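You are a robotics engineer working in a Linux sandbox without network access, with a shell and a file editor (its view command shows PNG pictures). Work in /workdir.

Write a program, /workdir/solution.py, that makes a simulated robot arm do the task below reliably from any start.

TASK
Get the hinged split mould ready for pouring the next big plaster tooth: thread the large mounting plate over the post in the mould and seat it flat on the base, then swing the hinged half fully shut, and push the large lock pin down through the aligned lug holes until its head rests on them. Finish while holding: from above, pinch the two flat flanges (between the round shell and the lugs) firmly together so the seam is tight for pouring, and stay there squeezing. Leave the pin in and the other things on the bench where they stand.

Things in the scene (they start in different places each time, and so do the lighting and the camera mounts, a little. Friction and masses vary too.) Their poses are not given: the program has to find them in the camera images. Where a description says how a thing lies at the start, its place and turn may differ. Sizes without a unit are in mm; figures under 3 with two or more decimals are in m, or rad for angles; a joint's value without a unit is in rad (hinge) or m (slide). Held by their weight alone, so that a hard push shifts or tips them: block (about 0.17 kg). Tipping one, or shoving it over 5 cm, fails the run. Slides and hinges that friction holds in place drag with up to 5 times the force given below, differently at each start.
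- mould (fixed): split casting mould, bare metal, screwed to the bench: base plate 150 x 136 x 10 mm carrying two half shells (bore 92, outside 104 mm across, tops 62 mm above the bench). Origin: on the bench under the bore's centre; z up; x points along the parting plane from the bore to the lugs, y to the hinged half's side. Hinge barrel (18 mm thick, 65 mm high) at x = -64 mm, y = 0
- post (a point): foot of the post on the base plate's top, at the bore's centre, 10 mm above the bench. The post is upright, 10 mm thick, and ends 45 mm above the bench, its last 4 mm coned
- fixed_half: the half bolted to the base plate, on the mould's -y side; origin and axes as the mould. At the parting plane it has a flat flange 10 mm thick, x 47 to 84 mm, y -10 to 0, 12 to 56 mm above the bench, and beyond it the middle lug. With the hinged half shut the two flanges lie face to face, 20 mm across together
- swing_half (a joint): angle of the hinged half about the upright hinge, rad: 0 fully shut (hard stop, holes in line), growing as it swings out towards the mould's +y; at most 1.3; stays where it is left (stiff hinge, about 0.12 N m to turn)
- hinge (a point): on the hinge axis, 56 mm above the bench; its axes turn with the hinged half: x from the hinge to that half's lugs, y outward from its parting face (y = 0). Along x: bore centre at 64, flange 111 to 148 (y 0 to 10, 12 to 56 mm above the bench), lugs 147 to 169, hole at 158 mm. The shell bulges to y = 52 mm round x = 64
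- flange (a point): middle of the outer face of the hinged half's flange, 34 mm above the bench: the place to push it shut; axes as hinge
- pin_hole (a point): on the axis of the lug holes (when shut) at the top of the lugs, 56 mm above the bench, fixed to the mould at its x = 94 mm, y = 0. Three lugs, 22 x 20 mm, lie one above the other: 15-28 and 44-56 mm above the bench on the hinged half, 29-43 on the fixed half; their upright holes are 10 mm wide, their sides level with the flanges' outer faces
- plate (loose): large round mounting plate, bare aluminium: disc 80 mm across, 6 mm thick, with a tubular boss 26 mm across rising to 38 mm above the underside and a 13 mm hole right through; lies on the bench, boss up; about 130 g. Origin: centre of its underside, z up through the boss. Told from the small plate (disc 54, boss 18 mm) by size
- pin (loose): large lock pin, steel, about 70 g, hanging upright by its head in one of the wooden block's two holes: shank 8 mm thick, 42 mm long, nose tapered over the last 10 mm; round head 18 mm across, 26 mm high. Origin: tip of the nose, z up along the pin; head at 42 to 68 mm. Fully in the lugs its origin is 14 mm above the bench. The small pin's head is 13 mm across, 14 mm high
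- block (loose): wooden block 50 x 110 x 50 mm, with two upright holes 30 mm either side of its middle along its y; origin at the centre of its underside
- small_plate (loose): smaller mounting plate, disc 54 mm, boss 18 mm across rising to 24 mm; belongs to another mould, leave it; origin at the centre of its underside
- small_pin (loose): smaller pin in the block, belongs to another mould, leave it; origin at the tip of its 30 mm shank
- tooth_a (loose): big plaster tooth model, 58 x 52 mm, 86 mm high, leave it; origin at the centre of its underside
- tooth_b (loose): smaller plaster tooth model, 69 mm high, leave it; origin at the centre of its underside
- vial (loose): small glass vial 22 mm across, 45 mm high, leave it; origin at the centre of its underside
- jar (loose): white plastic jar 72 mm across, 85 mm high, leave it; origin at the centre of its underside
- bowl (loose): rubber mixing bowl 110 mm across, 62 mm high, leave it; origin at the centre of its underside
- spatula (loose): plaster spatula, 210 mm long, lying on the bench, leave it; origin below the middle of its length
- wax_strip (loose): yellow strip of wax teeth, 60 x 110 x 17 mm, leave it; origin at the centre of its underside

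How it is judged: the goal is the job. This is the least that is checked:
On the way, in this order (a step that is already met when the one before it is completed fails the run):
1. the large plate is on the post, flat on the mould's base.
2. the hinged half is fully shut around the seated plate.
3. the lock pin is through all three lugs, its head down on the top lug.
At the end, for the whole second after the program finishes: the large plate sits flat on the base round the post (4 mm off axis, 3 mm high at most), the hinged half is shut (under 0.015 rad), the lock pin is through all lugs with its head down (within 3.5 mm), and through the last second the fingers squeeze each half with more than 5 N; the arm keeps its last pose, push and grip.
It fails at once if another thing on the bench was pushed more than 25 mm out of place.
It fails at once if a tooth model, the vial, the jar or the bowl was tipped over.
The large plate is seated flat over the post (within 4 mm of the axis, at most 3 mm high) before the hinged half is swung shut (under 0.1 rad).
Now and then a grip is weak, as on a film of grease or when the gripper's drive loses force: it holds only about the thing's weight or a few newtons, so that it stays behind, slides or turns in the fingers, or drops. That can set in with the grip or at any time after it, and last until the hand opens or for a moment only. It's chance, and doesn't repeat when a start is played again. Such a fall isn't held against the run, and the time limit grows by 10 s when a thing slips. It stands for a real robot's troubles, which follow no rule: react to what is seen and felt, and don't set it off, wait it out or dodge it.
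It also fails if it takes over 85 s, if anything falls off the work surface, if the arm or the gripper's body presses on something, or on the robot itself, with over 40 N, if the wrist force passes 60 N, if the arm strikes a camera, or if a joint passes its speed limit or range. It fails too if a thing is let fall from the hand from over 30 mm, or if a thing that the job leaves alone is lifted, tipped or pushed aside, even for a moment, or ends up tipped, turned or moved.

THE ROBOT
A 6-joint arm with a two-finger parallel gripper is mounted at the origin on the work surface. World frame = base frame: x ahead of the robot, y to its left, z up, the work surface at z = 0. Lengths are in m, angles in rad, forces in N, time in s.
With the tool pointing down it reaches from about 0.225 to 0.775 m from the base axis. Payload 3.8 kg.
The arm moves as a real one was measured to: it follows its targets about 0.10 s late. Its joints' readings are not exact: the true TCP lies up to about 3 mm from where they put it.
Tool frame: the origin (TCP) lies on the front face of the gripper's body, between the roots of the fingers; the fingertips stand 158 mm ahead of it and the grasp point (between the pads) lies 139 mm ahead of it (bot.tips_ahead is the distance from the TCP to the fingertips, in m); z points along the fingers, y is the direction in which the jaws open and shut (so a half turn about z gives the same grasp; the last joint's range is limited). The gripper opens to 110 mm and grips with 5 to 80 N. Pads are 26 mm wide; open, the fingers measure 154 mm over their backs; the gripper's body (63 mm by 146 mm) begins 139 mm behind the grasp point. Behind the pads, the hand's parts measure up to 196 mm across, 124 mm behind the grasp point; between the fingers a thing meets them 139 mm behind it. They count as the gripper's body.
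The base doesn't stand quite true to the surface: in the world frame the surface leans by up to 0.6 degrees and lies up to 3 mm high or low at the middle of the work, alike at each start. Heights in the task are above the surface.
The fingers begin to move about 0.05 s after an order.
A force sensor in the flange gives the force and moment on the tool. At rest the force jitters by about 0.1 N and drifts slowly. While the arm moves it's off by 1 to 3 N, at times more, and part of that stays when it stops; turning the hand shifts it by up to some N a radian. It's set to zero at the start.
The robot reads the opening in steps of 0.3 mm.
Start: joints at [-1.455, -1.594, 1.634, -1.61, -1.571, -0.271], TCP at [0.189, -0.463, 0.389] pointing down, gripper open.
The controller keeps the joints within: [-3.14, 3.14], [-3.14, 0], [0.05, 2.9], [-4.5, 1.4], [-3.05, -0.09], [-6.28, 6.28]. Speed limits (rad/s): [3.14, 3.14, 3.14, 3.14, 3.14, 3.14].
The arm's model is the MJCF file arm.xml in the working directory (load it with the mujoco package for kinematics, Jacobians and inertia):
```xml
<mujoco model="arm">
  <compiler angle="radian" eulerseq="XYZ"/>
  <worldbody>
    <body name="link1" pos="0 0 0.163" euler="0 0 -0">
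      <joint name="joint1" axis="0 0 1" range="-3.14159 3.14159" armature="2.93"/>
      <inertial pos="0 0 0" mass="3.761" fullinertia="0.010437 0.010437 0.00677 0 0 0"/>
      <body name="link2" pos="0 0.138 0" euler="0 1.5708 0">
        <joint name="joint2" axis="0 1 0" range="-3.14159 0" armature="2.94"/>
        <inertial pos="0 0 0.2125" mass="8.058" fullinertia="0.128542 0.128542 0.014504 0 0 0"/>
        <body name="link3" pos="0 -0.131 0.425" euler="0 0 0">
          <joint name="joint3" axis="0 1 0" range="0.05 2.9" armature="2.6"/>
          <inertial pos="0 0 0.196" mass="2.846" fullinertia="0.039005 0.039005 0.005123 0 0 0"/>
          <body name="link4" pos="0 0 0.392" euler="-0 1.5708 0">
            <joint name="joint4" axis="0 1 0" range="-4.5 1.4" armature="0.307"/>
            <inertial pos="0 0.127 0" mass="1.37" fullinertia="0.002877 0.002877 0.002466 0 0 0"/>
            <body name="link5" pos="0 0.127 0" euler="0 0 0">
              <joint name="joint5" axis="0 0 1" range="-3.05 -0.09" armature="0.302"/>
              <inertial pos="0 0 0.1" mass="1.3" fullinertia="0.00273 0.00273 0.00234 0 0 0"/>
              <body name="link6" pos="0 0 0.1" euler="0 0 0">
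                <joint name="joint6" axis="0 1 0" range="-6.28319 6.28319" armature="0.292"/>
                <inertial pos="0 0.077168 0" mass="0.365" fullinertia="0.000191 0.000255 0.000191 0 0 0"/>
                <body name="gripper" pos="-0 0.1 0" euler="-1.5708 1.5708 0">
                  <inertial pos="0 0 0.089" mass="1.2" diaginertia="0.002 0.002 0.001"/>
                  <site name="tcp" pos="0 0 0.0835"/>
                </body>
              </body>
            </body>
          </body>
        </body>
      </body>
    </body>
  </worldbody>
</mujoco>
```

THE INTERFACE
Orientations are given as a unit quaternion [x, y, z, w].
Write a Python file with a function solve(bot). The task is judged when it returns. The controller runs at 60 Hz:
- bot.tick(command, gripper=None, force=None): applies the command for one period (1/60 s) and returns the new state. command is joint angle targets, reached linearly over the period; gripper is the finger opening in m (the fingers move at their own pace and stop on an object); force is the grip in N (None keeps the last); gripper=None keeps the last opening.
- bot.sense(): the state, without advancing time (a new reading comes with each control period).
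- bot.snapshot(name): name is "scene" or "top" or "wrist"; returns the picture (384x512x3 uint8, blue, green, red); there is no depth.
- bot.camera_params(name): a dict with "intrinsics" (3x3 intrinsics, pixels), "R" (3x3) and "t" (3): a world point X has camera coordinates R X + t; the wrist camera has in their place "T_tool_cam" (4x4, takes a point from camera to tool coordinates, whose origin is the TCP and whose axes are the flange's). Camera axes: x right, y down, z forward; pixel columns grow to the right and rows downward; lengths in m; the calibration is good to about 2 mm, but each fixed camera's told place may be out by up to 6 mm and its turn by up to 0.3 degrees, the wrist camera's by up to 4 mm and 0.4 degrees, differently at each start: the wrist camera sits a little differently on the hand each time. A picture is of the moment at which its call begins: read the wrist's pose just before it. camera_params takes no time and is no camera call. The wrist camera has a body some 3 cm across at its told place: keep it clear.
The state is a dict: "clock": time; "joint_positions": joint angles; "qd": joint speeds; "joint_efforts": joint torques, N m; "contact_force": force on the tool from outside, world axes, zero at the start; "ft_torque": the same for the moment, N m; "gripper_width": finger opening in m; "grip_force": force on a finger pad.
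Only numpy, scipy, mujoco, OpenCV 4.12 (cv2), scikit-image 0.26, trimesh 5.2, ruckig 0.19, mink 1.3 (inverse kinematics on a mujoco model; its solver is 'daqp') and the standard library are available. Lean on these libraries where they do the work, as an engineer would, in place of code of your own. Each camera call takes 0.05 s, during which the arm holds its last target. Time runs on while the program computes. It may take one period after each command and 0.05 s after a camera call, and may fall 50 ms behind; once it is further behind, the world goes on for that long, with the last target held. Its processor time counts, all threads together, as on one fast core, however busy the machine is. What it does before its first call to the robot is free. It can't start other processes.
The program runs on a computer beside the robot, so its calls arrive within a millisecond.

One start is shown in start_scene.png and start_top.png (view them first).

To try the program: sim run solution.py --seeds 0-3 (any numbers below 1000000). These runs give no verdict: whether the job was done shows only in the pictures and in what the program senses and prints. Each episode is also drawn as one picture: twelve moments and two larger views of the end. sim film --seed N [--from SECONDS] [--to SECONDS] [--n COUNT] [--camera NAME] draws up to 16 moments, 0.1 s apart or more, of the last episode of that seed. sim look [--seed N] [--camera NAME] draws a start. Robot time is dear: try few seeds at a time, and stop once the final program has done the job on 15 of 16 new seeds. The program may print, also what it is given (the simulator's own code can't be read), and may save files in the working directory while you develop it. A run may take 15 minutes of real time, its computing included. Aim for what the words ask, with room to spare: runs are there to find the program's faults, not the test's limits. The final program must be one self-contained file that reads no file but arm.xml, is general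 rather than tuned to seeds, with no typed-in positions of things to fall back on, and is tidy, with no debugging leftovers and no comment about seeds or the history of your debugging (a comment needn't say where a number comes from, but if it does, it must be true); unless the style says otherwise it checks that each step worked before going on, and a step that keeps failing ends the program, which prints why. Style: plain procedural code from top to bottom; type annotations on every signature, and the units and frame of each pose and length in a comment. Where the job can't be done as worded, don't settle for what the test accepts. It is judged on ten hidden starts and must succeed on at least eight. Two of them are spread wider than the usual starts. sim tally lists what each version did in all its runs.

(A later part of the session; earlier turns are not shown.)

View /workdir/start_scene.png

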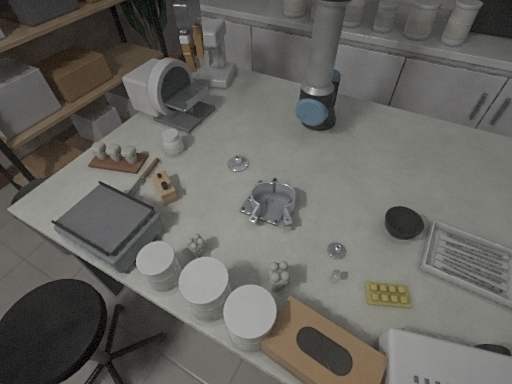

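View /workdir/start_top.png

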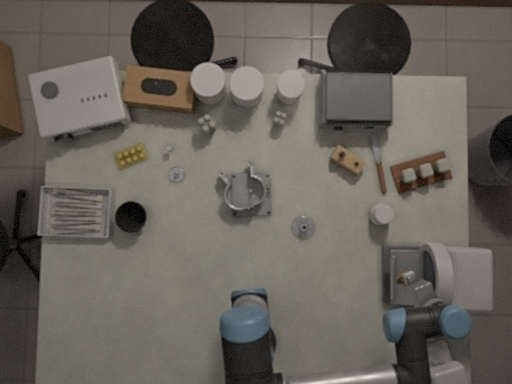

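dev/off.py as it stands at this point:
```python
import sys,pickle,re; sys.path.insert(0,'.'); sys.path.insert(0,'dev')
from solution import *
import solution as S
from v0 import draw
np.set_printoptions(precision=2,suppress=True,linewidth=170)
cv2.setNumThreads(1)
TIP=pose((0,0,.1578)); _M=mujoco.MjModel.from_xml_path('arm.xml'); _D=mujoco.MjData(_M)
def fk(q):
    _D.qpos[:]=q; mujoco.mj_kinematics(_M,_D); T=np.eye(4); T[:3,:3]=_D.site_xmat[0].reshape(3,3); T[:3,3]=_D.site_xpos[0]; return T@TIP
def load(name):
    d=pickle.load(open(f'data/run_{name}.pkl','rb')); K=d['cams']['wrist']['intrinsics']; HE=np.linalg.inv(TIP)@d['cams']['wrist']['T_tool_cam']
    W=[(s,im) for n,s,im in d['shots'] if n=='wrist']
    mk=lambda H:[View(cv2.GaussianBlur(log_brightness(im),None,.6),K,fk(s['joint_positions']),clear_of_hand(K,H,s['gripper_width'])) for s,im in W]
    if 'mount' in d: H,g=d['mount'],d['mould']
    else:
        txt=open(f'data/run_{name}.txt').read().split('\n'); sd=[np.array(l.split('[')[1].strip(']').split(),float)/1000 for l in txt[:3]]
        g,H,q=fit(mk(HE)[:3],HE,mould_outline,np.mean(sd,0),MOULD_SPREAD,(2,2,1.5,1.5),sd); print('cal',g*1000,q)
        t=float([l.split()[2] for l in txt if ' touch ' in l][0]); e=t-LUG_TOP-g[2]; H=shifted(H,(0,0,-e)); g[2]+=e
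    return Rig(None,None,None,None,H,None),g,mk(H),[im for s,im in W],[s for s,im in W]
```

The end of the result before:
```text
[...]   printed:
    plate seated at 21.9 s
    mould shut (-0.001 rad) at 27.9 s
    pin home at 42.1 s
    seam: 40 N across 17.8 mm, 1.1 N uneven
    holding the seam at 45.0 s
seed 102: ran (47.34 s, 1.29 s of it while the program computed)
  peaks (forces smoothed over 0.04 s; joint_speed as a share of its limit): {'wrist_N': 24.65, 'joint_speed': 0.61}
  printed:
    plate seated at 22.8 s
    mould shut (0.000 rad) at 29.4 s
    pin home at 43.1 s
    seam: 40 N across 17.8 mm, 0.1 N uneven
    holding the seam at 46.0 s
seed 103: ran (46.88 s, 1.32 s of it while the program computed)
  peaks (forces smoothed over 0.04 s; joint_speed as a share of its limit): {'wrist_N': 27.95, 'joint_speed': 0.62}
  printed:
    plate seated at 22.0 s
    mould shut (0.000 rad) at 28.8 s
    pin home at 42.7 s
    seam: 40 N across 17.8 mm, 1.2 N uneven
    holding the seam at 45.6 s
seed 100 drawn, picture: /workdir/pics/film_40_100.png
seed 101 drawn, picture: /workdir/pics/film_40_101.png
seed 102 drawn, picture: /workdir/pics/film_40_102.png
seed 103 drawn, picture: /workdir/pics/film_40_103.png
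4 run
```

```bash
cd /workdir; sim run solution.py --seeds 104-107 2>&1 | tail -60
```

View /workdir/pics/film_40_100.png

```text
seed 104: ran (46.31 s, 1.19 s of it while the program computed)
  peaks (forces smoothed over 0.04 s; joint_speed as a share of its limit): {'wrist_N': 24.43, 'joint_speed': 0.61}
  printed:
    plate seated at 21.9 s
    mould shut (-0.001 rad) at 28.1 s
    pin home at 42.1 s
    seam: 40 N across 17.8 mm, 0.8 N uneven
    holding the seam at 45.0 s
seed 105: ran (48.03 s, 1.2 s of it while the program computed)
  peaks (forces smoothed over 0.04 s; joint_speed as a share of its limit): {'wrist_N': 21.63, 'joint_speed': 0.61}
  printed:
    plate seated at 23.4 s
    mould shut (-0.001 rad) at 29.7 s
    pin home at 43.9 s
    seam: 40 N across 17.8 mm, 0.9 N uneven
    holding the seam at 46.7 s
seed 106: ran (47.98 s, 1.29 s of it while the program computed)
  peaks (forces smoothed over 0.04 s; joint_speed as a share of its limit): {'wrist_N': 25.82, 'joint_speed': 0.61}
  printed:
    plate seated at 22.1 s
    mould shut (-0.003 rad) at 28.9 s
    pin home at 43.5 s
    seam: 40 N across 17.8 mm, 0.5 N uneven
    holding the seam at 46.7 s
seed 107: ran (48.01 s, 1.23 s of it while the program computed)
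  peaks (forces smoothed over 0.04 s; joint_speed as a share of its limit): {'wrist_N': 31.18, 'joint_speed': 0.61}
  printed:
    plate seated at 22.2 s
    mould shut (-0.001 rad) at 28.5 s
    pin home at 43.8 s
    seam: 40 N across 17.8 mm, 1.5 N uneven
    holding the seam at 46.7 s
seed 104 drawn, picture: /workdir/pics/film_44_104.png
seed 105 drawn, picture: /workdir/pics/film_44_105.png
seed 106 drawn, picture: /workdir/pics/film_44_106.png
seed 107 drawn, picture: /workdir/pics/film_44_107.png
4 run
```

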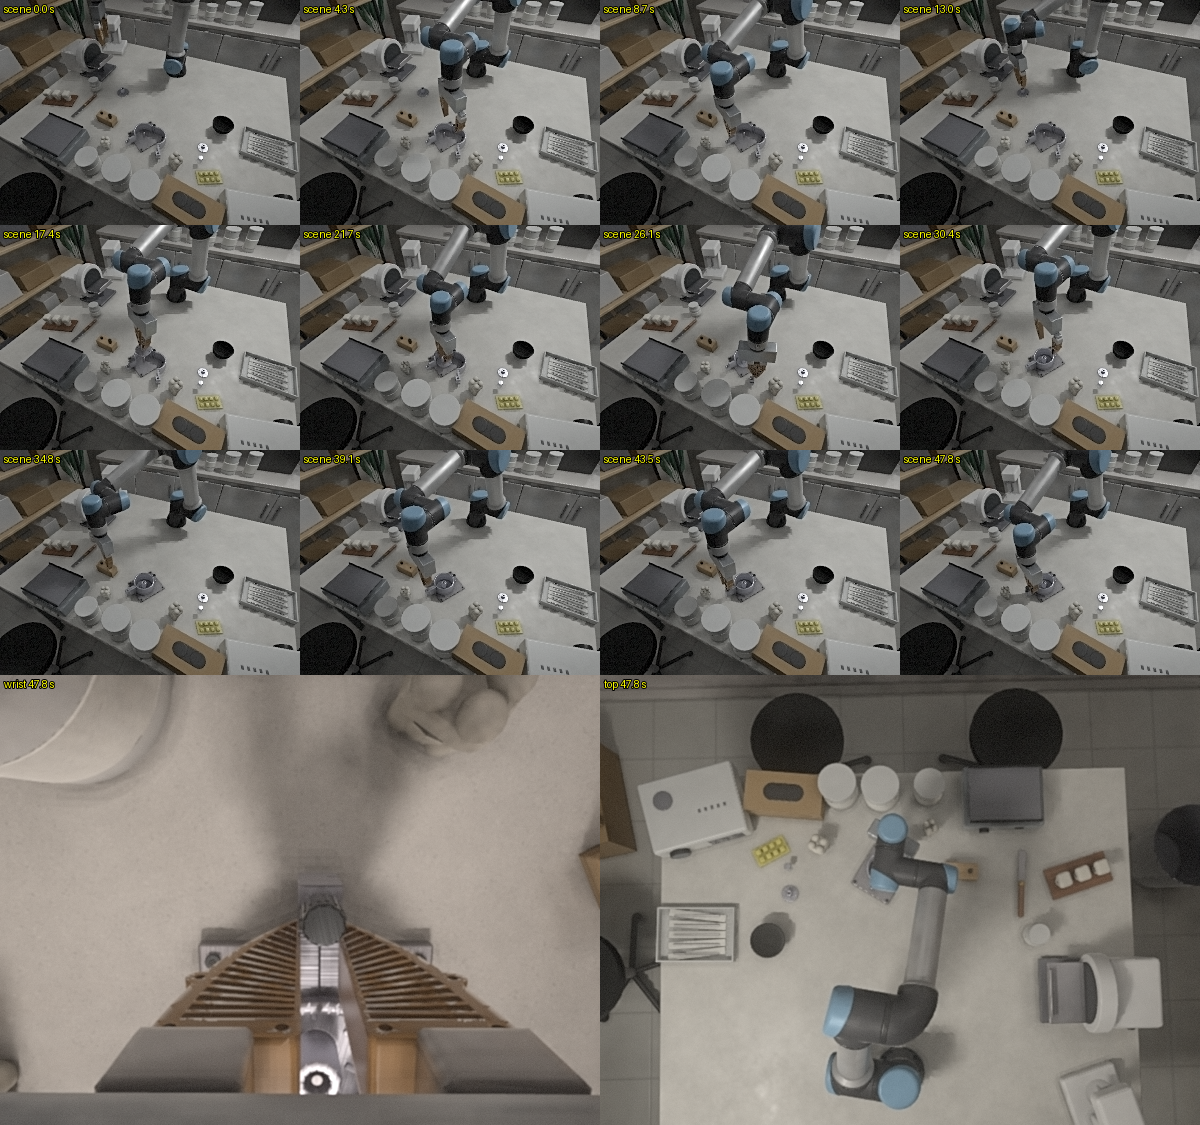

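```bash
cd /workdir; sim run solution.py --seeds 108-111 2>&1 | grep -v drawn; sim run solution.py --seeds 112-115 2>&1 | grep -v drawn
```

```text
seed 108: ran (47.26 s, 1.41 s of it while the program computed)
  peaks (forces smoothed over 0.04 s; joint_speed as a share of its limit): {'wrist_N': 21.85, 'joint_speed': 0.61}
  printed:
    plate seated at 22.1 s
    mould shut (-0.006 rad) at 28.1 s
    pin home at 43.1 s
    seam: 40 N across 17.8 mm, 0.1 N uneven
    holding the seam at 46.0 s
seed 109: ran (46.58 s, 1.41 s of it while the program computed)
  peaks (forces smoothed over 0.04 s; joint_speed as a share of its limit): {'wrist_N': 26.15, 'joint_speed': 0.62}
  printed:
    plate seated at 22.1 s
    mould shut (-0.002 rad) at 28.5 s
    pin home at 42.4 s
    seam: 40 N across 17.8 mm, 1.9 N uneven
    holding the seam at 45.3 s
seed 110: ran (46.14 s, 1.29 s of it while the program computed)
  peaks (forces smoothed over 0.04 s; joint_speed as a share of its limit): {'wrist_N': 27.71, 'joint_speed': 0.62}
  printed:
    plate seated at 21.9 s
    mould shut (0.000 rad) at 27.9 s
    pin home at 41.6 s
    seam: 40 N across 17.8 mm, 0.6 N uneven
    holding the seam at 44.8 s
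seed 111: ran (17.86 s, 1.07 s of it while the program computed)
  peaks (forces smoothed over 0.04 s; joint_speed as a share of its limit): {'wrist_N': 10.61, 'joint_speed': 0.62}
  printed:
    stopped: the large plate is nowhere to be seen with its boss up
4 run
seed 112: ran (47.12 s, 1.57 s of it while the program computed)
  peaks (forces smoothed over 0.04 s; joint_speed as a share of its limit): {'wrist_N': 26.31, 'joint_speed': 0.62}
  printed:
    plate seated at 22.9 s
    mould shut (-0.000 rad) at 28.7 s
    pin home at 43.0 s
    seam: 40 N across 17.8 mm, 1.5 N uneven
    holding the seam at 45.8 s
seed 113: ran (47.49 s, 1.26 s of it while the program computed)
  peaks (forces smoothed over 0.04 s; joint_speed as a share of its limit): {'wrist_N': 27.93, 'joint_speed': 0.63}
  printed:
    plate seated at 22.8 s
    mould shut (-0.000 rad) at 29.0 s
    pin home at 43.3 s
    seam: 40 N across 17.8 mm, 0.6 N uneven
    holding the seam at 46.2 s
seed 114: ran (47.78 s, 1.36 s of it while the program computed)
  peaks (forces smoothed over 0.04 s; joint_speed as a share of its limit): {'wrist_N': 31.21, 'joint_speed': 0.61}
  printed:
    plate seated at 22.7 s
    mould shut (0.002 rad) at 29.2 s
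    pin home at 43.3 s
    seam: 40 N across 17.8 mm, 0.6 N uneven
    holding the seam at 46.5 s
seed 115: ran (45.67 s, 1.52 s of it while the program computed)
  peaks (forces smoothed over 0.04 s; joint_speed as a share of its limit): {'wrist_N': 28.67, 'joint_speed': 0.62}
  printed:
    plate seated at 21.7 s
    mould shut (-0.004 rad) at 27.3 s
    pin home at 41.5 s
    seam: 40 N across 17.8 mm, 0.2 N uneven
    holding the seam at 44.4 s
4 run
```

View /workdir/pics/film_48_111.png

```bash
cd /workdir; ls pics | grep 111; sim run dev/try1.py --seeds 111 2>&1 | tail; cat dev/b_shapes.py
```

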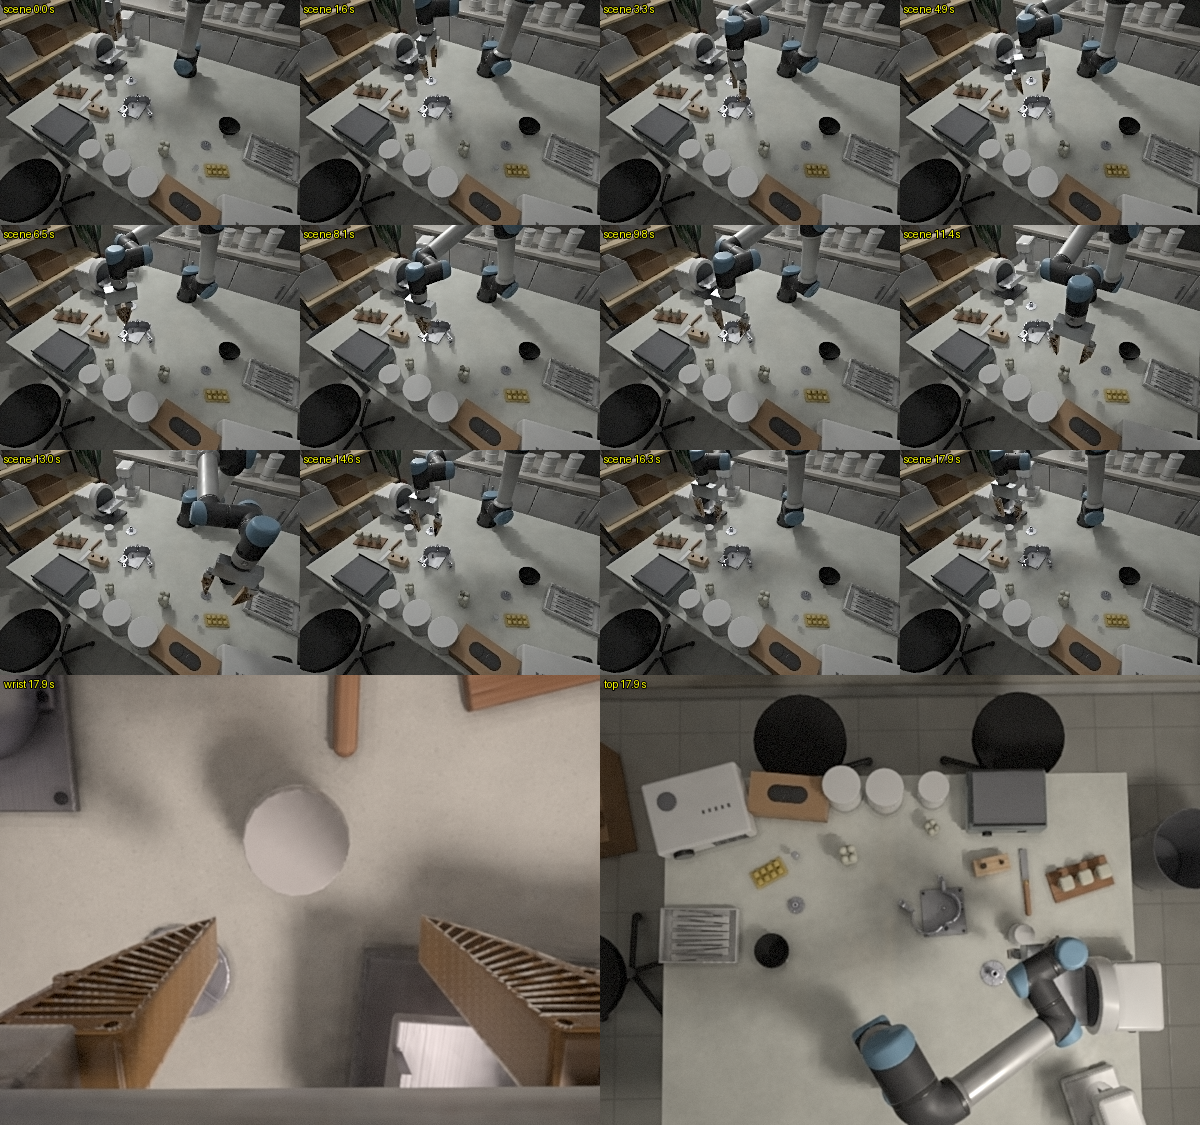

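```text
film_48_111.png
seed 111: ran (17.99 s, 1.23 s of it while the program computed)
  peaks (forces smoothed over 0.04 s; joint_speed as a share of its limit): {'wrist_N': 10.97, 'joint_speed': 0.62}
  printed:
    stopped: the large plate is nowhere to be seen with its boss up
    data/run_224694179
seed 111 drawn, picture: /workdir/pics/film_53_111.png
1 run

# ---------------------------------------------------------------- outlines
# An outline is an N x 7 array of edge points: position (m), unit tangent, and polarity (+1 if the picture
# is brighter to the right of the tangent as seen from above, 0 if either side may be).

def arc(x: float, y: float, z: float, radius: float, start: float = 0.0, stop: float = 2 * np.pi,
        polarity: float = 0.0, step: float = 1.5) -> Array:
    """Level anticlockwise arc about (x, y, z); lengths in mm, angles in rad."""
    count = max(int(radius * (stop - start) / step), 8)
    angle = start + (np.arange(count) + 0.5) / count * (stop - start)
    cos, sin, one = np.cos(angle), np.sin(angle), np.ones(count)
    return np.c_[(x + radius * cos) * MM, (y + radius * sin) * MM, z * MM * one, -sin, cos, 0 * one, polarity * one]


def lines(z: float, corners: list[tuple[float, float]], polarity: float = 0.0, step: float = 1.5) -> Array:
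    """Level polyline through corners (x, y) at height z; lengths in mm."""
    parts = []
    for first, second in zip(corners, corners[1:]):
        start, span = np.array([*first, z], float), np.array([*np.subtract(second, first), 0], float)
        count = max(int(np.linalg.norm(span) / step), 2)
        share = (np.arange(count)[:, None] + 0.5) / count
        parts.append(np.c_[(start + share * span) * MM, np.tile([*span / np.linalg.norm(span), polarity], (count, 1))])
    return np.vstack(parts)


def placed(frame: Array, outline: Array) -> Array:
    """The outline carried into the parent frame of the pose."""
    turn = frame[:3, :3].T
    return np.c_[outline[:, :3] @ turn + frame[:3, 3], outline[:, 3:6] @ turn, outline[:, 6]]


# Mould frame. The rims' bright top begins at radius 46.8 mm; the screws and the hinge's cap are dark.
FIXED_HALF = np.vstack([
    arc(0, 0, 62, 46.8, -3.05, -0.1, polarity=1, step=2),
    lines(56, [(54, 0), (82, 0)]), lines(56, [(54, -10), (82, -10)]),
    arc(-64, 0, 65, 6.5, polarity=1),
    *[arc(x, y, 13, 4.7, polarity=1) for x, y in ((53, 59), (53, -59), (-77, -59))]])
MIDDLE_LUG = np.vstack([lines(43, [(87, -10), (105, -10), (105, 10), (85, 10)]), arc(94, 0, 43, 5)])
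BASE_PLATE = lines(10, [(63, 68), (63, -68), (-87, -68), (-87, 0)], step=4)
# Hinge frame.
HINGED_HALF = np.vstack([
    arc(64, 0, 62, 46.8, 0.1, 3.05, polarity=1, step=2),
    lines(56, [(118, 0), (146, 0)]), lines(56, [(118, 10), (169, 10), (169, -10), (148, -10)]),
    arc(158, 0, 56, 5)])
# Plate frame. The bevelled edges show a little inside their full radii.
DISC = arc(0, 0, 6, 39.6)
BOSS = np.vstack([arc(0, 0, 38, 12.4), arc(0, 0, 38, 6.5, polarity=1, step=0.7)])
PLATE = np.vstack([DISC, BOSS])
PLATE_FROM_AFAR = np.vstack([DISC, arc(0, 0, 38, 9)])
# Block frame, the large pin in the hole at +y.
BLOCK = np.vstack([lines(50, [(25, 55), (-25, 55), (-25, -55), (25, -55), (25, 55)], step=2),
                   arc(0, 30, 76, 9, step=1), arc(0, -30, 64, 6.5, step=1)])
# Pin frame.
PIN_TOP = arc(0, 0, 68, 8.9, step=0.7)
SMALL_PIN_TOP = arc(0, 0, 56, 6.5, step=0.7)      # where the small pin's would be, hanging in the same hole
# A pin lying level, seen from above: origin in the middle of its head, x towards its nose.
LYING_HEAD = lines(0, [(13, 4), (13, 9), (-13, 9), (-13, -9), (13, -9), (13, -4)], polarity=1, step=1)
LYING_SHANK = lines(0, [(14, -4), (45, -4), (55, -2), (55, 2), (45, 4), (14, 4)])
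LYING_PIN = np.vstack([LYING_HEAD, LYING_SHANK])


def mould_outline(mould: Array) -> Array:
    """Outline of the mould in world, from its values."""
    parts = [FIXED_HALF, placed(hinge_frame(mould[6]), HINGED_HALF), MIDDLE_LUG]
    return placed(pose(mould[:3], mould[3:6]), np.vstack(parts))


# ---------------------------------------------------------------- seeing

def log_brightness(picture: Array) -> Array:
    """The picture on a scale of about one unit per cent of brightness, flattened in the noisy darks."""
    return 120 * np.log(picture.astype(np.float32) + 60)


def project(intrinsics: Array, camera: Array, points: Array) -> Array:
    """Pixels of points (N x 3, m) for a camera whose pose is given in the points' frame."""
    rays = (points - camera[:3, 3]) @ camera[:3, :3] @ intrinsics.T
    return rays[:, :2] / rays[:, 2:]


def clear_of_hand(intrinsics: Array, mount: Array, opening: float) -> Array:
    """Mask of the wrist picture, 0 where the hand stands at this opening (m); mount: fingertip frame."""
    # Each part is the hull of cross-sections (half width in x, y from, y to, z), fingertip frame, m.
    inner = opening / 2 - 0.002
    finger = [(0.013, inner, inner + 0.008, 0.002), (0.016, inner, inner + 0.034, -0.115)]
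    carriage = [(0.017, inner, inner + 0.045, -0.120), (0.017, inner, inner + 0.045, -0.158)]
    body = [(0.024, 0.0, 0.100, -0.158), (0.0, 0.0, 0.100, -0.158)]
    mask = np.ones((384, 512), np.float32)
    for part in (finger, carriage, body):
        corners = np.array([(x, y, z) for half, *ys, z in part for x in (-half, half) for y in ys])
        for side in (1, -1):
            pixels = project(intrinsics, mount, corners * (1, side, 1))
            cv2.fillConvexPoly(mask, cv2.convexHull(pixels.astype(np.int32)), 0)
    return mask


def edge_directions(view: View, camera: Array, corner: Array, size: Array, cell: float, faint: float) -> list[Array]:
    """Edge direction (cos and sin of twice the normal's angle) on a level grid in world.

    The grid starts at corner (m) and has size cells of cell m. Edges much weaker than faint (brightness
    per cell) count little, and stronger ones all count alike.
    """
    seen = np.linalg.inv(camera)
    warp = view.intrinsics @ np.c_[seen[:3, :2] * cell, seen[:3] @ np.r_[corner, 1]]
    flags = cv2.INTER_LINEAR | cv2.WARP_INVERSE_MAP
    flat = cv2.warpPerspective(view.image, warp, tuple(size), flags=flags, borderMode=cv2.BORDER_REPLICATE)
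    clear = cv2.warpPerspective(view.clear, warp, tuple(size), flags=flags)
    flat = cv2.GaussianBlur(flat, None, 1.0)
    gx, gy = cv2.Sobel(flat, -1, 1, 0, scale=1 / 8), cv2.Sobel(flat, -1, 0, 1, scale=1 / 8)
    xx, yy, xy = (gx * gx).mean(2), (gy * gy).mean(2), (gx * gy).mean(2)
    gain = clear / (xx + yy + faint ** 2)
    return [(xx - yy) * gain, 2 * xy * gain]


def search(view: View, mount: Array, outlines: list[Array], centre: Array, reach: tuple[float, float],
           cell: float, faint: float) -> list[tuple[float, Array, int]]:
    """Slide each outline over the bench and return the best places as (score, world xy in m, which outline).

    centre (world, m) is the middle of the searched area at the outlines' typical height; reach (m) is the
    area's half size. A score of 1 means that every edge was seen.
    """
    camera = view.carrier @ mount
    eye = camera[:3, 3]
    spots = []
    for outline in outlines:
        points = outline[:, :3] + (*centre[:2], 0)
        on_plane = eye + (points - eye) * (centre[2] - eye[2]) / (points[:, 2:] - eye[2])
        spots.append(np.round((on_plane[:, :2] - centre[:2]) / cell).astype(int))
    low, high = np.vstack(spots).min(0), np.vstack(spots).max(0)
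    steps = np.ceil(np.array(reach) / cell).astype(int)
    corner = centre + np.r_[(low - steps) * cell, 0]
    directions = edge_directions(view, camera, corner, high - low + 2 * steps + 1, cell, faint)
    scores = []
    for outline, spot in zip(outlines, spots):
        twice_normal = 2 * np.arctan2(outline[:, 4], outline[:, 3]) + np.pi
        score = 0
        for direction, wanted in zip(directions, (np.cos(twice_normal), np.sin(twice_normal))):
            template = np.zeros((high - low + 1)[::-1], np.float32)
            np.add.at(template, tuple((spot - low).T[::-1]), wanted / len(outline))
            score = score + cv2.matchTemplate(direction, template, cv2.TM_CCORR)
        scores.append(score)
    best, which = np.max(scores, 0), np.argmax(scores, 0)
    peaks = np.argwhere(best == maximum_filter(best, int(0.06 / cell)))
    peaks = peaks[np.argsort(-best[tuple(peaks.T)])][:16]
    return [(float(best[row, col]), centre[:2] + (np.array([col, row]) - steps) * cell, int(which[row, col]))
            for row, col in peaks]


def find_edges(view: View, mount: Array, outline: Array, reach: float) -> tuple[Array, Array, Array]:
    """For each outline point (world), the best edge within reach pixels: (pixel, normal, weight from 0 to 1)."""
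    camera = view.carrier @ mount
    pixels = project(view.intrinsics, camera, outline[:, :3])
    along = project(view.intrinsics, camera, outline[:, :3] + MM * outline[:, 3:6]) - pixels
    along /= np.linalg.norm(along, axis=1, keepdims=True)
    across = np.c_[-along[:, 1], along[:, 0]]
    offsets = np.arange(-reach - 1, reach + 1.01, 0.5)
    grid = pixels[:, None] + offsets[:, None] * across[:, None]
    rows = [cv2.remap(view.image, np.float32(grid + k * along[:, None]), None, cv2.INTER_CUBIC,
                      borderMode=cv2.BORDER_REPLICATE) for k in (-1, 0, 1)]
    profile = np.mean(rows, 0)
    slope = profile[:, 2:] - profile[:, :-2]
    strength = np.sqrt((slope ** 2).mean(2)) * (slope.mean(2) * outline[:, 6:] >= 0)
    before, middle, after = strength[:, :-2], strength[:, 1:-1], strength[:, 2:]
    askew = (((rows[2] - rows[0])[:, 2:-2] / 2) ** 2).mean(2)
    weight = (middle >= after) * (middle > before) * middle ** 2 / (middle ** 2 + 4 * askew + 2.5 ** 2)
    offsets = offsets[2:-2]
    pick = np.arange(len(pixels)), (weight * middle / (middle + 5) * np.exp(-(offsets / reach) ** 2)).argmax(1)
    bend = np.minimum(before[pick] - 2 * middle[pick] + after[pick], -1e-6)
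    shift = offsets[pick[1]] + np.clip(0.25 * (before[pick] - after[pick]) / bend, -0.25, 0.25)
    clear = cv2.remap(view.clear, np.float32(pixels[None]), None, cv2.INTER_NEAREST)[0]
    return pixels + shift[:, None] * across, across, clear * weight[pick]


def fit(views: list[View], mount: Array, model: Callable[[Array], Array], guess: Array, spread: Array,
        reaches: tuple[float, ...] = (4, 3, 2, 1.5, 1.5), firsts: list[Array] | None = None
        ) -> tuple[Array, Array, float]:
    """Fit a model's values to the edges in the views; return (values, camera mount, share of edges seen).

    guess and spread are the values' prior mean and deviation. With firsts, one set of values for each
    view, the edges are first sought where those put them, and the camera mount is corrected as well.
    """
    count = len(guess)
    prior = np.r_[guess, np.zeros(6)] if firsts else np.array(guess, float)
    scale = np.r_[spread, [0.003] * 3, [0.005] * 3] if firsts else np.array(spread, float)

    def unpack(scaled: Array) -> tuple[Array, Array]:
        values = prior + scale * scaled
        return values[:count], mount @ pose(values[count:-3], values[-3:]) if firsts else mount

    def misses(scaled: Array, edges: list[tuple[Array, Array, Array]]) -> Array:
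        values, camera = unpack(scaled)
        points = model(values)[:, :3]
        return np.concatenate([((project(view.intrinsics, view.carrier @ camera, points) - pixel) * normal).sum(1)
                               for view, (pixel, normal, _) in zip(views, edges)])

    # Reweighted Gauss-Newton steps, with the edges sought anew in an ever narrower band.
    scaled = np.zeros(len(prior))
    for stage, reach in enumerate(reaches):
        values, camera = unpack(scaled)
        starts = firsts if firsts and stage == 0 else [values] * len(views)
        edges = [find_edges(view, camera, model(start), reach) for view, start in zip(views, starts)]
        seen = np.concatenate([weight for _, _, weight in edges])
        for tolerance in (3 * reach, 0.5 * reach, 0.3 * reach):
            miss = misses(scaled, edges)
            slopes = np.array([misses(scaled + nudge, edges) - miss for nudge in 1e-4 * np.eye(len(prior))]) / 1e-4
            weighted = slopes * seen / (1 + (miss / tolerance) ** 2)
            scaled -= np.linalg.solve(weighted @ slopes.T + np.eye(len(prior)), weighted @ miss + scaled)
    return *unpack(scaled), float(np.mean(seen * (np.abs(misses(scaled, edges)) < 0.9)))


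def fit_pose(views: list[View], mount: Array, outline: Array, guess: Array, spread: tuple[float, ...],
             stride: float = 0.0) -> Array:
    """Pose of a rigid outline in world, sought near the pose guess.

    spread: how far it may be from there, along (m) and about (rad) its own x, y and z. With a stride (m)
    the fit also starts from that far to each side, lest it catch on a shadow or a bevel.
    """
    def model(values: Array) -> Array:
        return placed(guess @ pose(values[:3], values[3:]), outline)

    starts = [(0, 0), (1, 1), (1, -1), (-1, 1), (-1, -1)] if stride else [(0, 0)]
    fits = [fit(views, mount, model, stride * np.r_[start, np.zeros(4)], np.array(spread)) for start in starts]
    values = max(fits, key=itemgetter(2))[0]
    return guess @ pose(values[:3], values[3:])


def support(view: View, mount: Array, frame: Array, parts: list[Array]) -> float:
    """Share of its edges that the least well seen part shows, for a thing at this pose (world)."""
    shares = []
    for part in parts:
        outline = placed(frame, part)
        pixels, _, weight = find_edges(view, mount, outline, 2.5)
        miss = np.linalg.norm(pixels - project(view.intrinsics, view.carrier @ mount, outline[:, :3]), axis=1)
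        shares.append(float(np.mean(weight * (miss < 1.2))))
    return min(shares)


def darkness(view: View, mount: Array, frame: Array, half: tuple[float, float]) -> float:
    """How much darker a patch of half size (m) at this pose (world) is than both its sides, in about per cent."""
    angle = np.linspace(0, 2 * np.pi, 32, endpoint=False)
    ring = np.c_[half[0] * np.cos(angle), half[1] * np.sin(angle), 0 * angle]
    points = np.vstack([0.35 * ring, 0.7 * ring, 1.8 * ring]) @ frame[:3, :3].T + frame[:3, 3]
    pixels = np.float32(project(view.intrinsics, view.carrier @ mount, points)[None])
    shades = cv2.remap(view.image, pixels, None, cv2.INTER_LINEAR, borderMode=cv2.BORDER_REPLICATE)[0].max(1)
    return float(np.percentile(np.minimum(shades[64:80], shades[80:]), 70) - np.median(shades[:64]))
```

```bash
cd /workdir; cat > dev/t42.py <<'E'
from off import *
d=pickle.load(open('data/run_224694179.pkl','rb'))
im=[im for n,s,im in d['shots'] if n=='top'][0]; p=d['cams']['top']
camera=np.linalg.inv(np.r_[np.c_[p['R'],p['t']],[[0,0,0,1]]])
image=log_brightness(im); view=View(image,p['intrinsics'],np.eye(4),np.ones(image.shape[:2],np.float32))
big=cv2.resize(im,None,fx=3,fy=3,interpolation=cv2.INTER_CUBIC)
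for i,(s,xy,_) in enumerate(search(view,camera,[PLATE_FROM_AFAR],np.array([.53,0,.01]),(.23,.49),.002,.5)):
    hole=max(darkness(view,camera,pose((xy[0]+x,xy[1]+y,.03)),(.007,.007)) for x in (-.004,0,.004) for y in (-.004,0,.004))
    print(i,round(s,2),xy,round(hole))
    px=project(p['intrinsics'],camera,np.array([[*xy,.01]]))[0]*3
    cv2.putText(big,str(i),tuple(px.astype(int)),0,.6,(0,0,255),2)
cv2.imwrite('m.png',big)
E
python dev/t42.py; ls dev; ls pics | grep -c look; cat dev/t_survey.py 2>/dev/null
```

View /workdir/m.png

```text
0 0.52 [ 0.42 -0.39] 0
1 0.51 [0.65 0.39] 9
2 0.5 [ 0.53 -0.12] 1
3 0.5 [ 0.65 -0.33] 51
4 0.5 [0.38 0.41] 0
5 0.46 [0.39 0.36] -1
6 0.46 [ 0.31 -0.29] 1
7 0.44 [ 0.45 -0.35] 9
8 0.4 [0.53 0.32] 4
9 0.4 [0.72 0.21] 2
10 0.39 [ 0.5  -0.11] -1
11 0.39 [0.69 0.15] 21
12 0.39 [ 0.52 -0.04] 3
13 0.38 [ 0.64 -0.28] 52
14 0.32 [ 0.52 -0.16] -4
15 0.3 [ 0.37 -0.22] 0
a_head.py
b_shapes.py
build.sh
c_move.py
d_task.py
d_task0.py
e1.py
e10.py
e2.py
e3.py
e4.py
e40.py
e41.py
e42.py
e5.py
e6.py
e7.py
e8.py
e9.py
ed.py
hook.py
hook2.py
mk.sh
off.py
p0.py
p1.py
rec.py
show.py
t0.py
t1.py
t10.py
t11.py
t12.py
t13.py
t2.py
t3.py
t4.py
t41.py
t42.py
t5.py
t6.py
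t7.py
t8.py
t9.py
trace.py
try0.py
try1.py
try2.py
v0.py
v1.py
57
```

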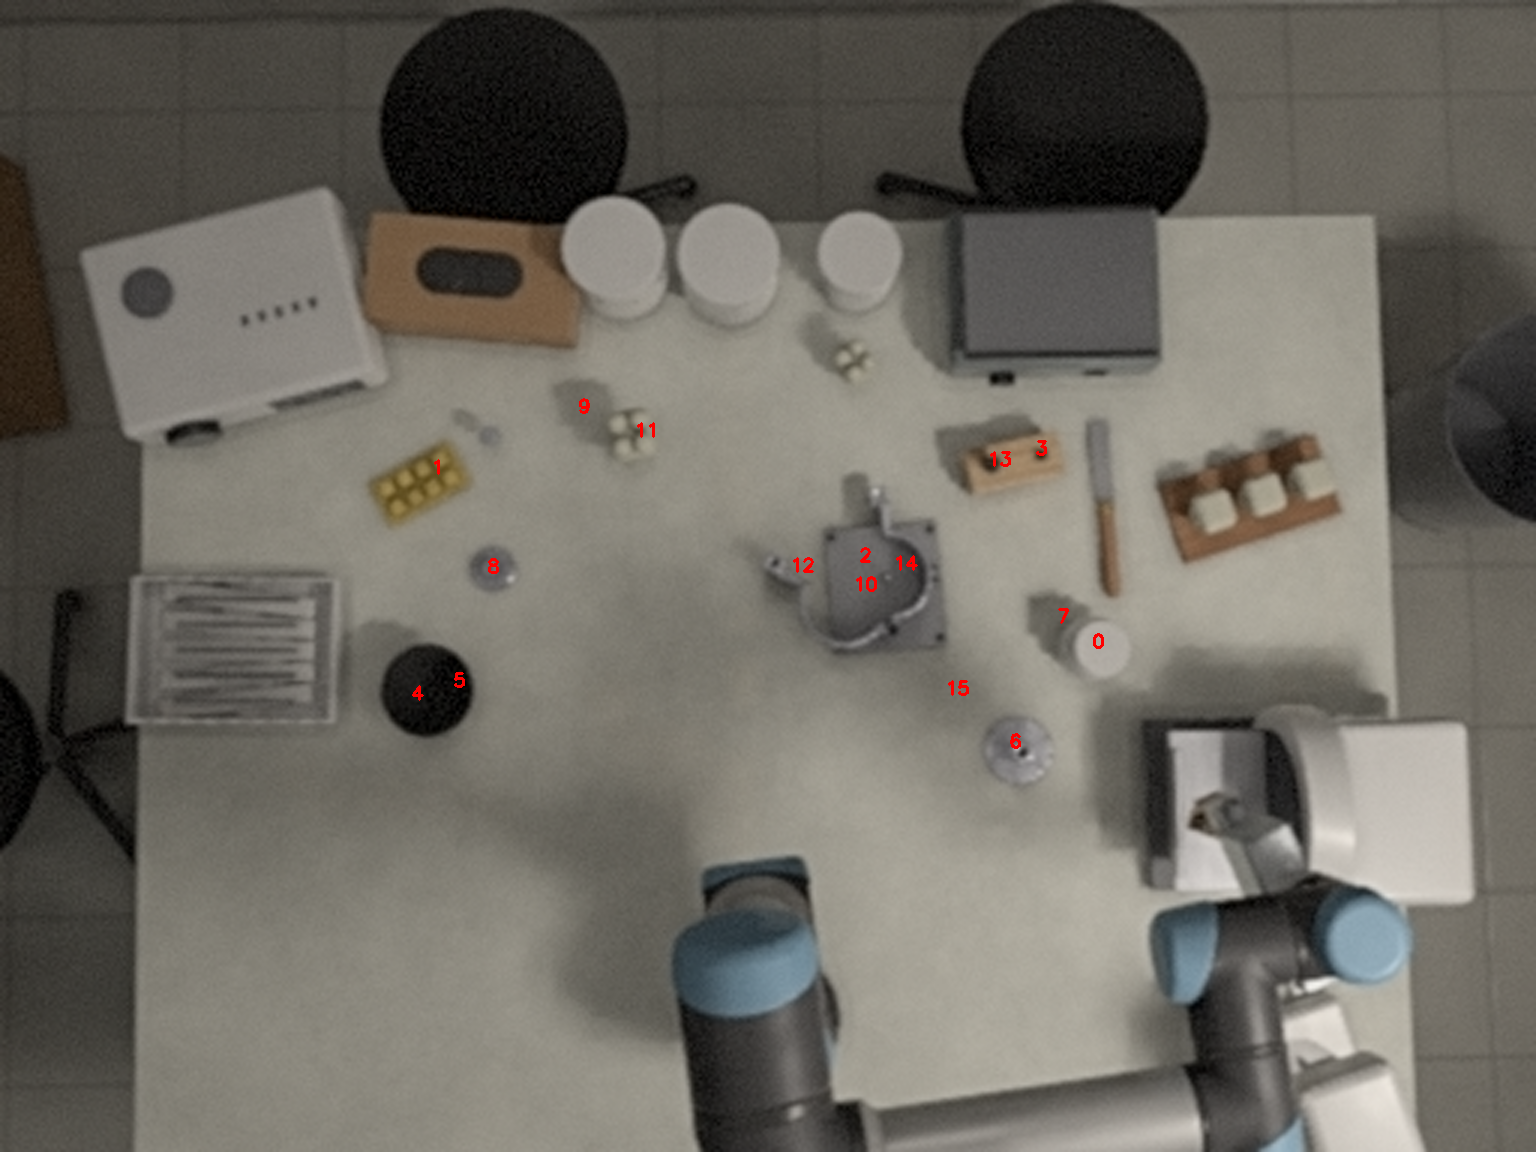

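```bash
cd /workdir; grep -l survey_bench dev/t*.py; cat dev/t13.py; cat dev/t12.py | head -40; sim look --help 2>&1 | head -20; python - <<'E'
import cv2
print(cv2.imread('pics/look_9.png').shape)
E
```

```text
dev/t10.py
dev/t12.py
dev/try1.py
dev/try2.py
from off import *
out=[]
for n in ('223151702','223075922','223292361','223350464','223287286'):
    d=pickle.load(open(f'data/run_{n}.pkl','rb')); T=[im for k,s,im in d['shots'] if k=='top']
    a,b=[cv2.GaussianBlur(x.astype(np.float32),None,.8) for x in (T[0],T[-1])]; r=np.log((b+20)/(a+20)); r-=cv2.GaussianBlur(r,None,6)
    out.append(np.hstack([cv2.resize(x[95:260,110:420],None,fx=2,fy=2) for x in (T[0],T[-1],np.clip(128+500*r,0,255).astype(np.uint8))]))
cv2.imwrite('m.png',np.vstack(out))
rig,g,V,I,_=load('223350464')
p=spot_plate(rig,V[7:9],np.array([.515,-.141]),g[2],True); print(p[:3,3],p[:3,2])
from off import *
d=pickle.load(open('data/p1_1.pkl','rb')); c=d['cams']['top']
class Bot:
    def camera_params(s,n): return c
    def snapshot(s,n): return im
print([tuple((survey_bench(Rig(Bot(),None,None,None,None,None)).plate_places[0]*100).round().astype(int).tolist()) for i in [1,4,7]+list(range(10,58)) if (im:=cv2.imread(f'pics/look_{i}.png')) is not None])
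usage: sim look [-h] [--seed SEED] [--camera CAMERA]

options:
  -h, --help       show this help message and exit
  --seed SEED
  --camera CAMERA
(384, 512, 3)
```

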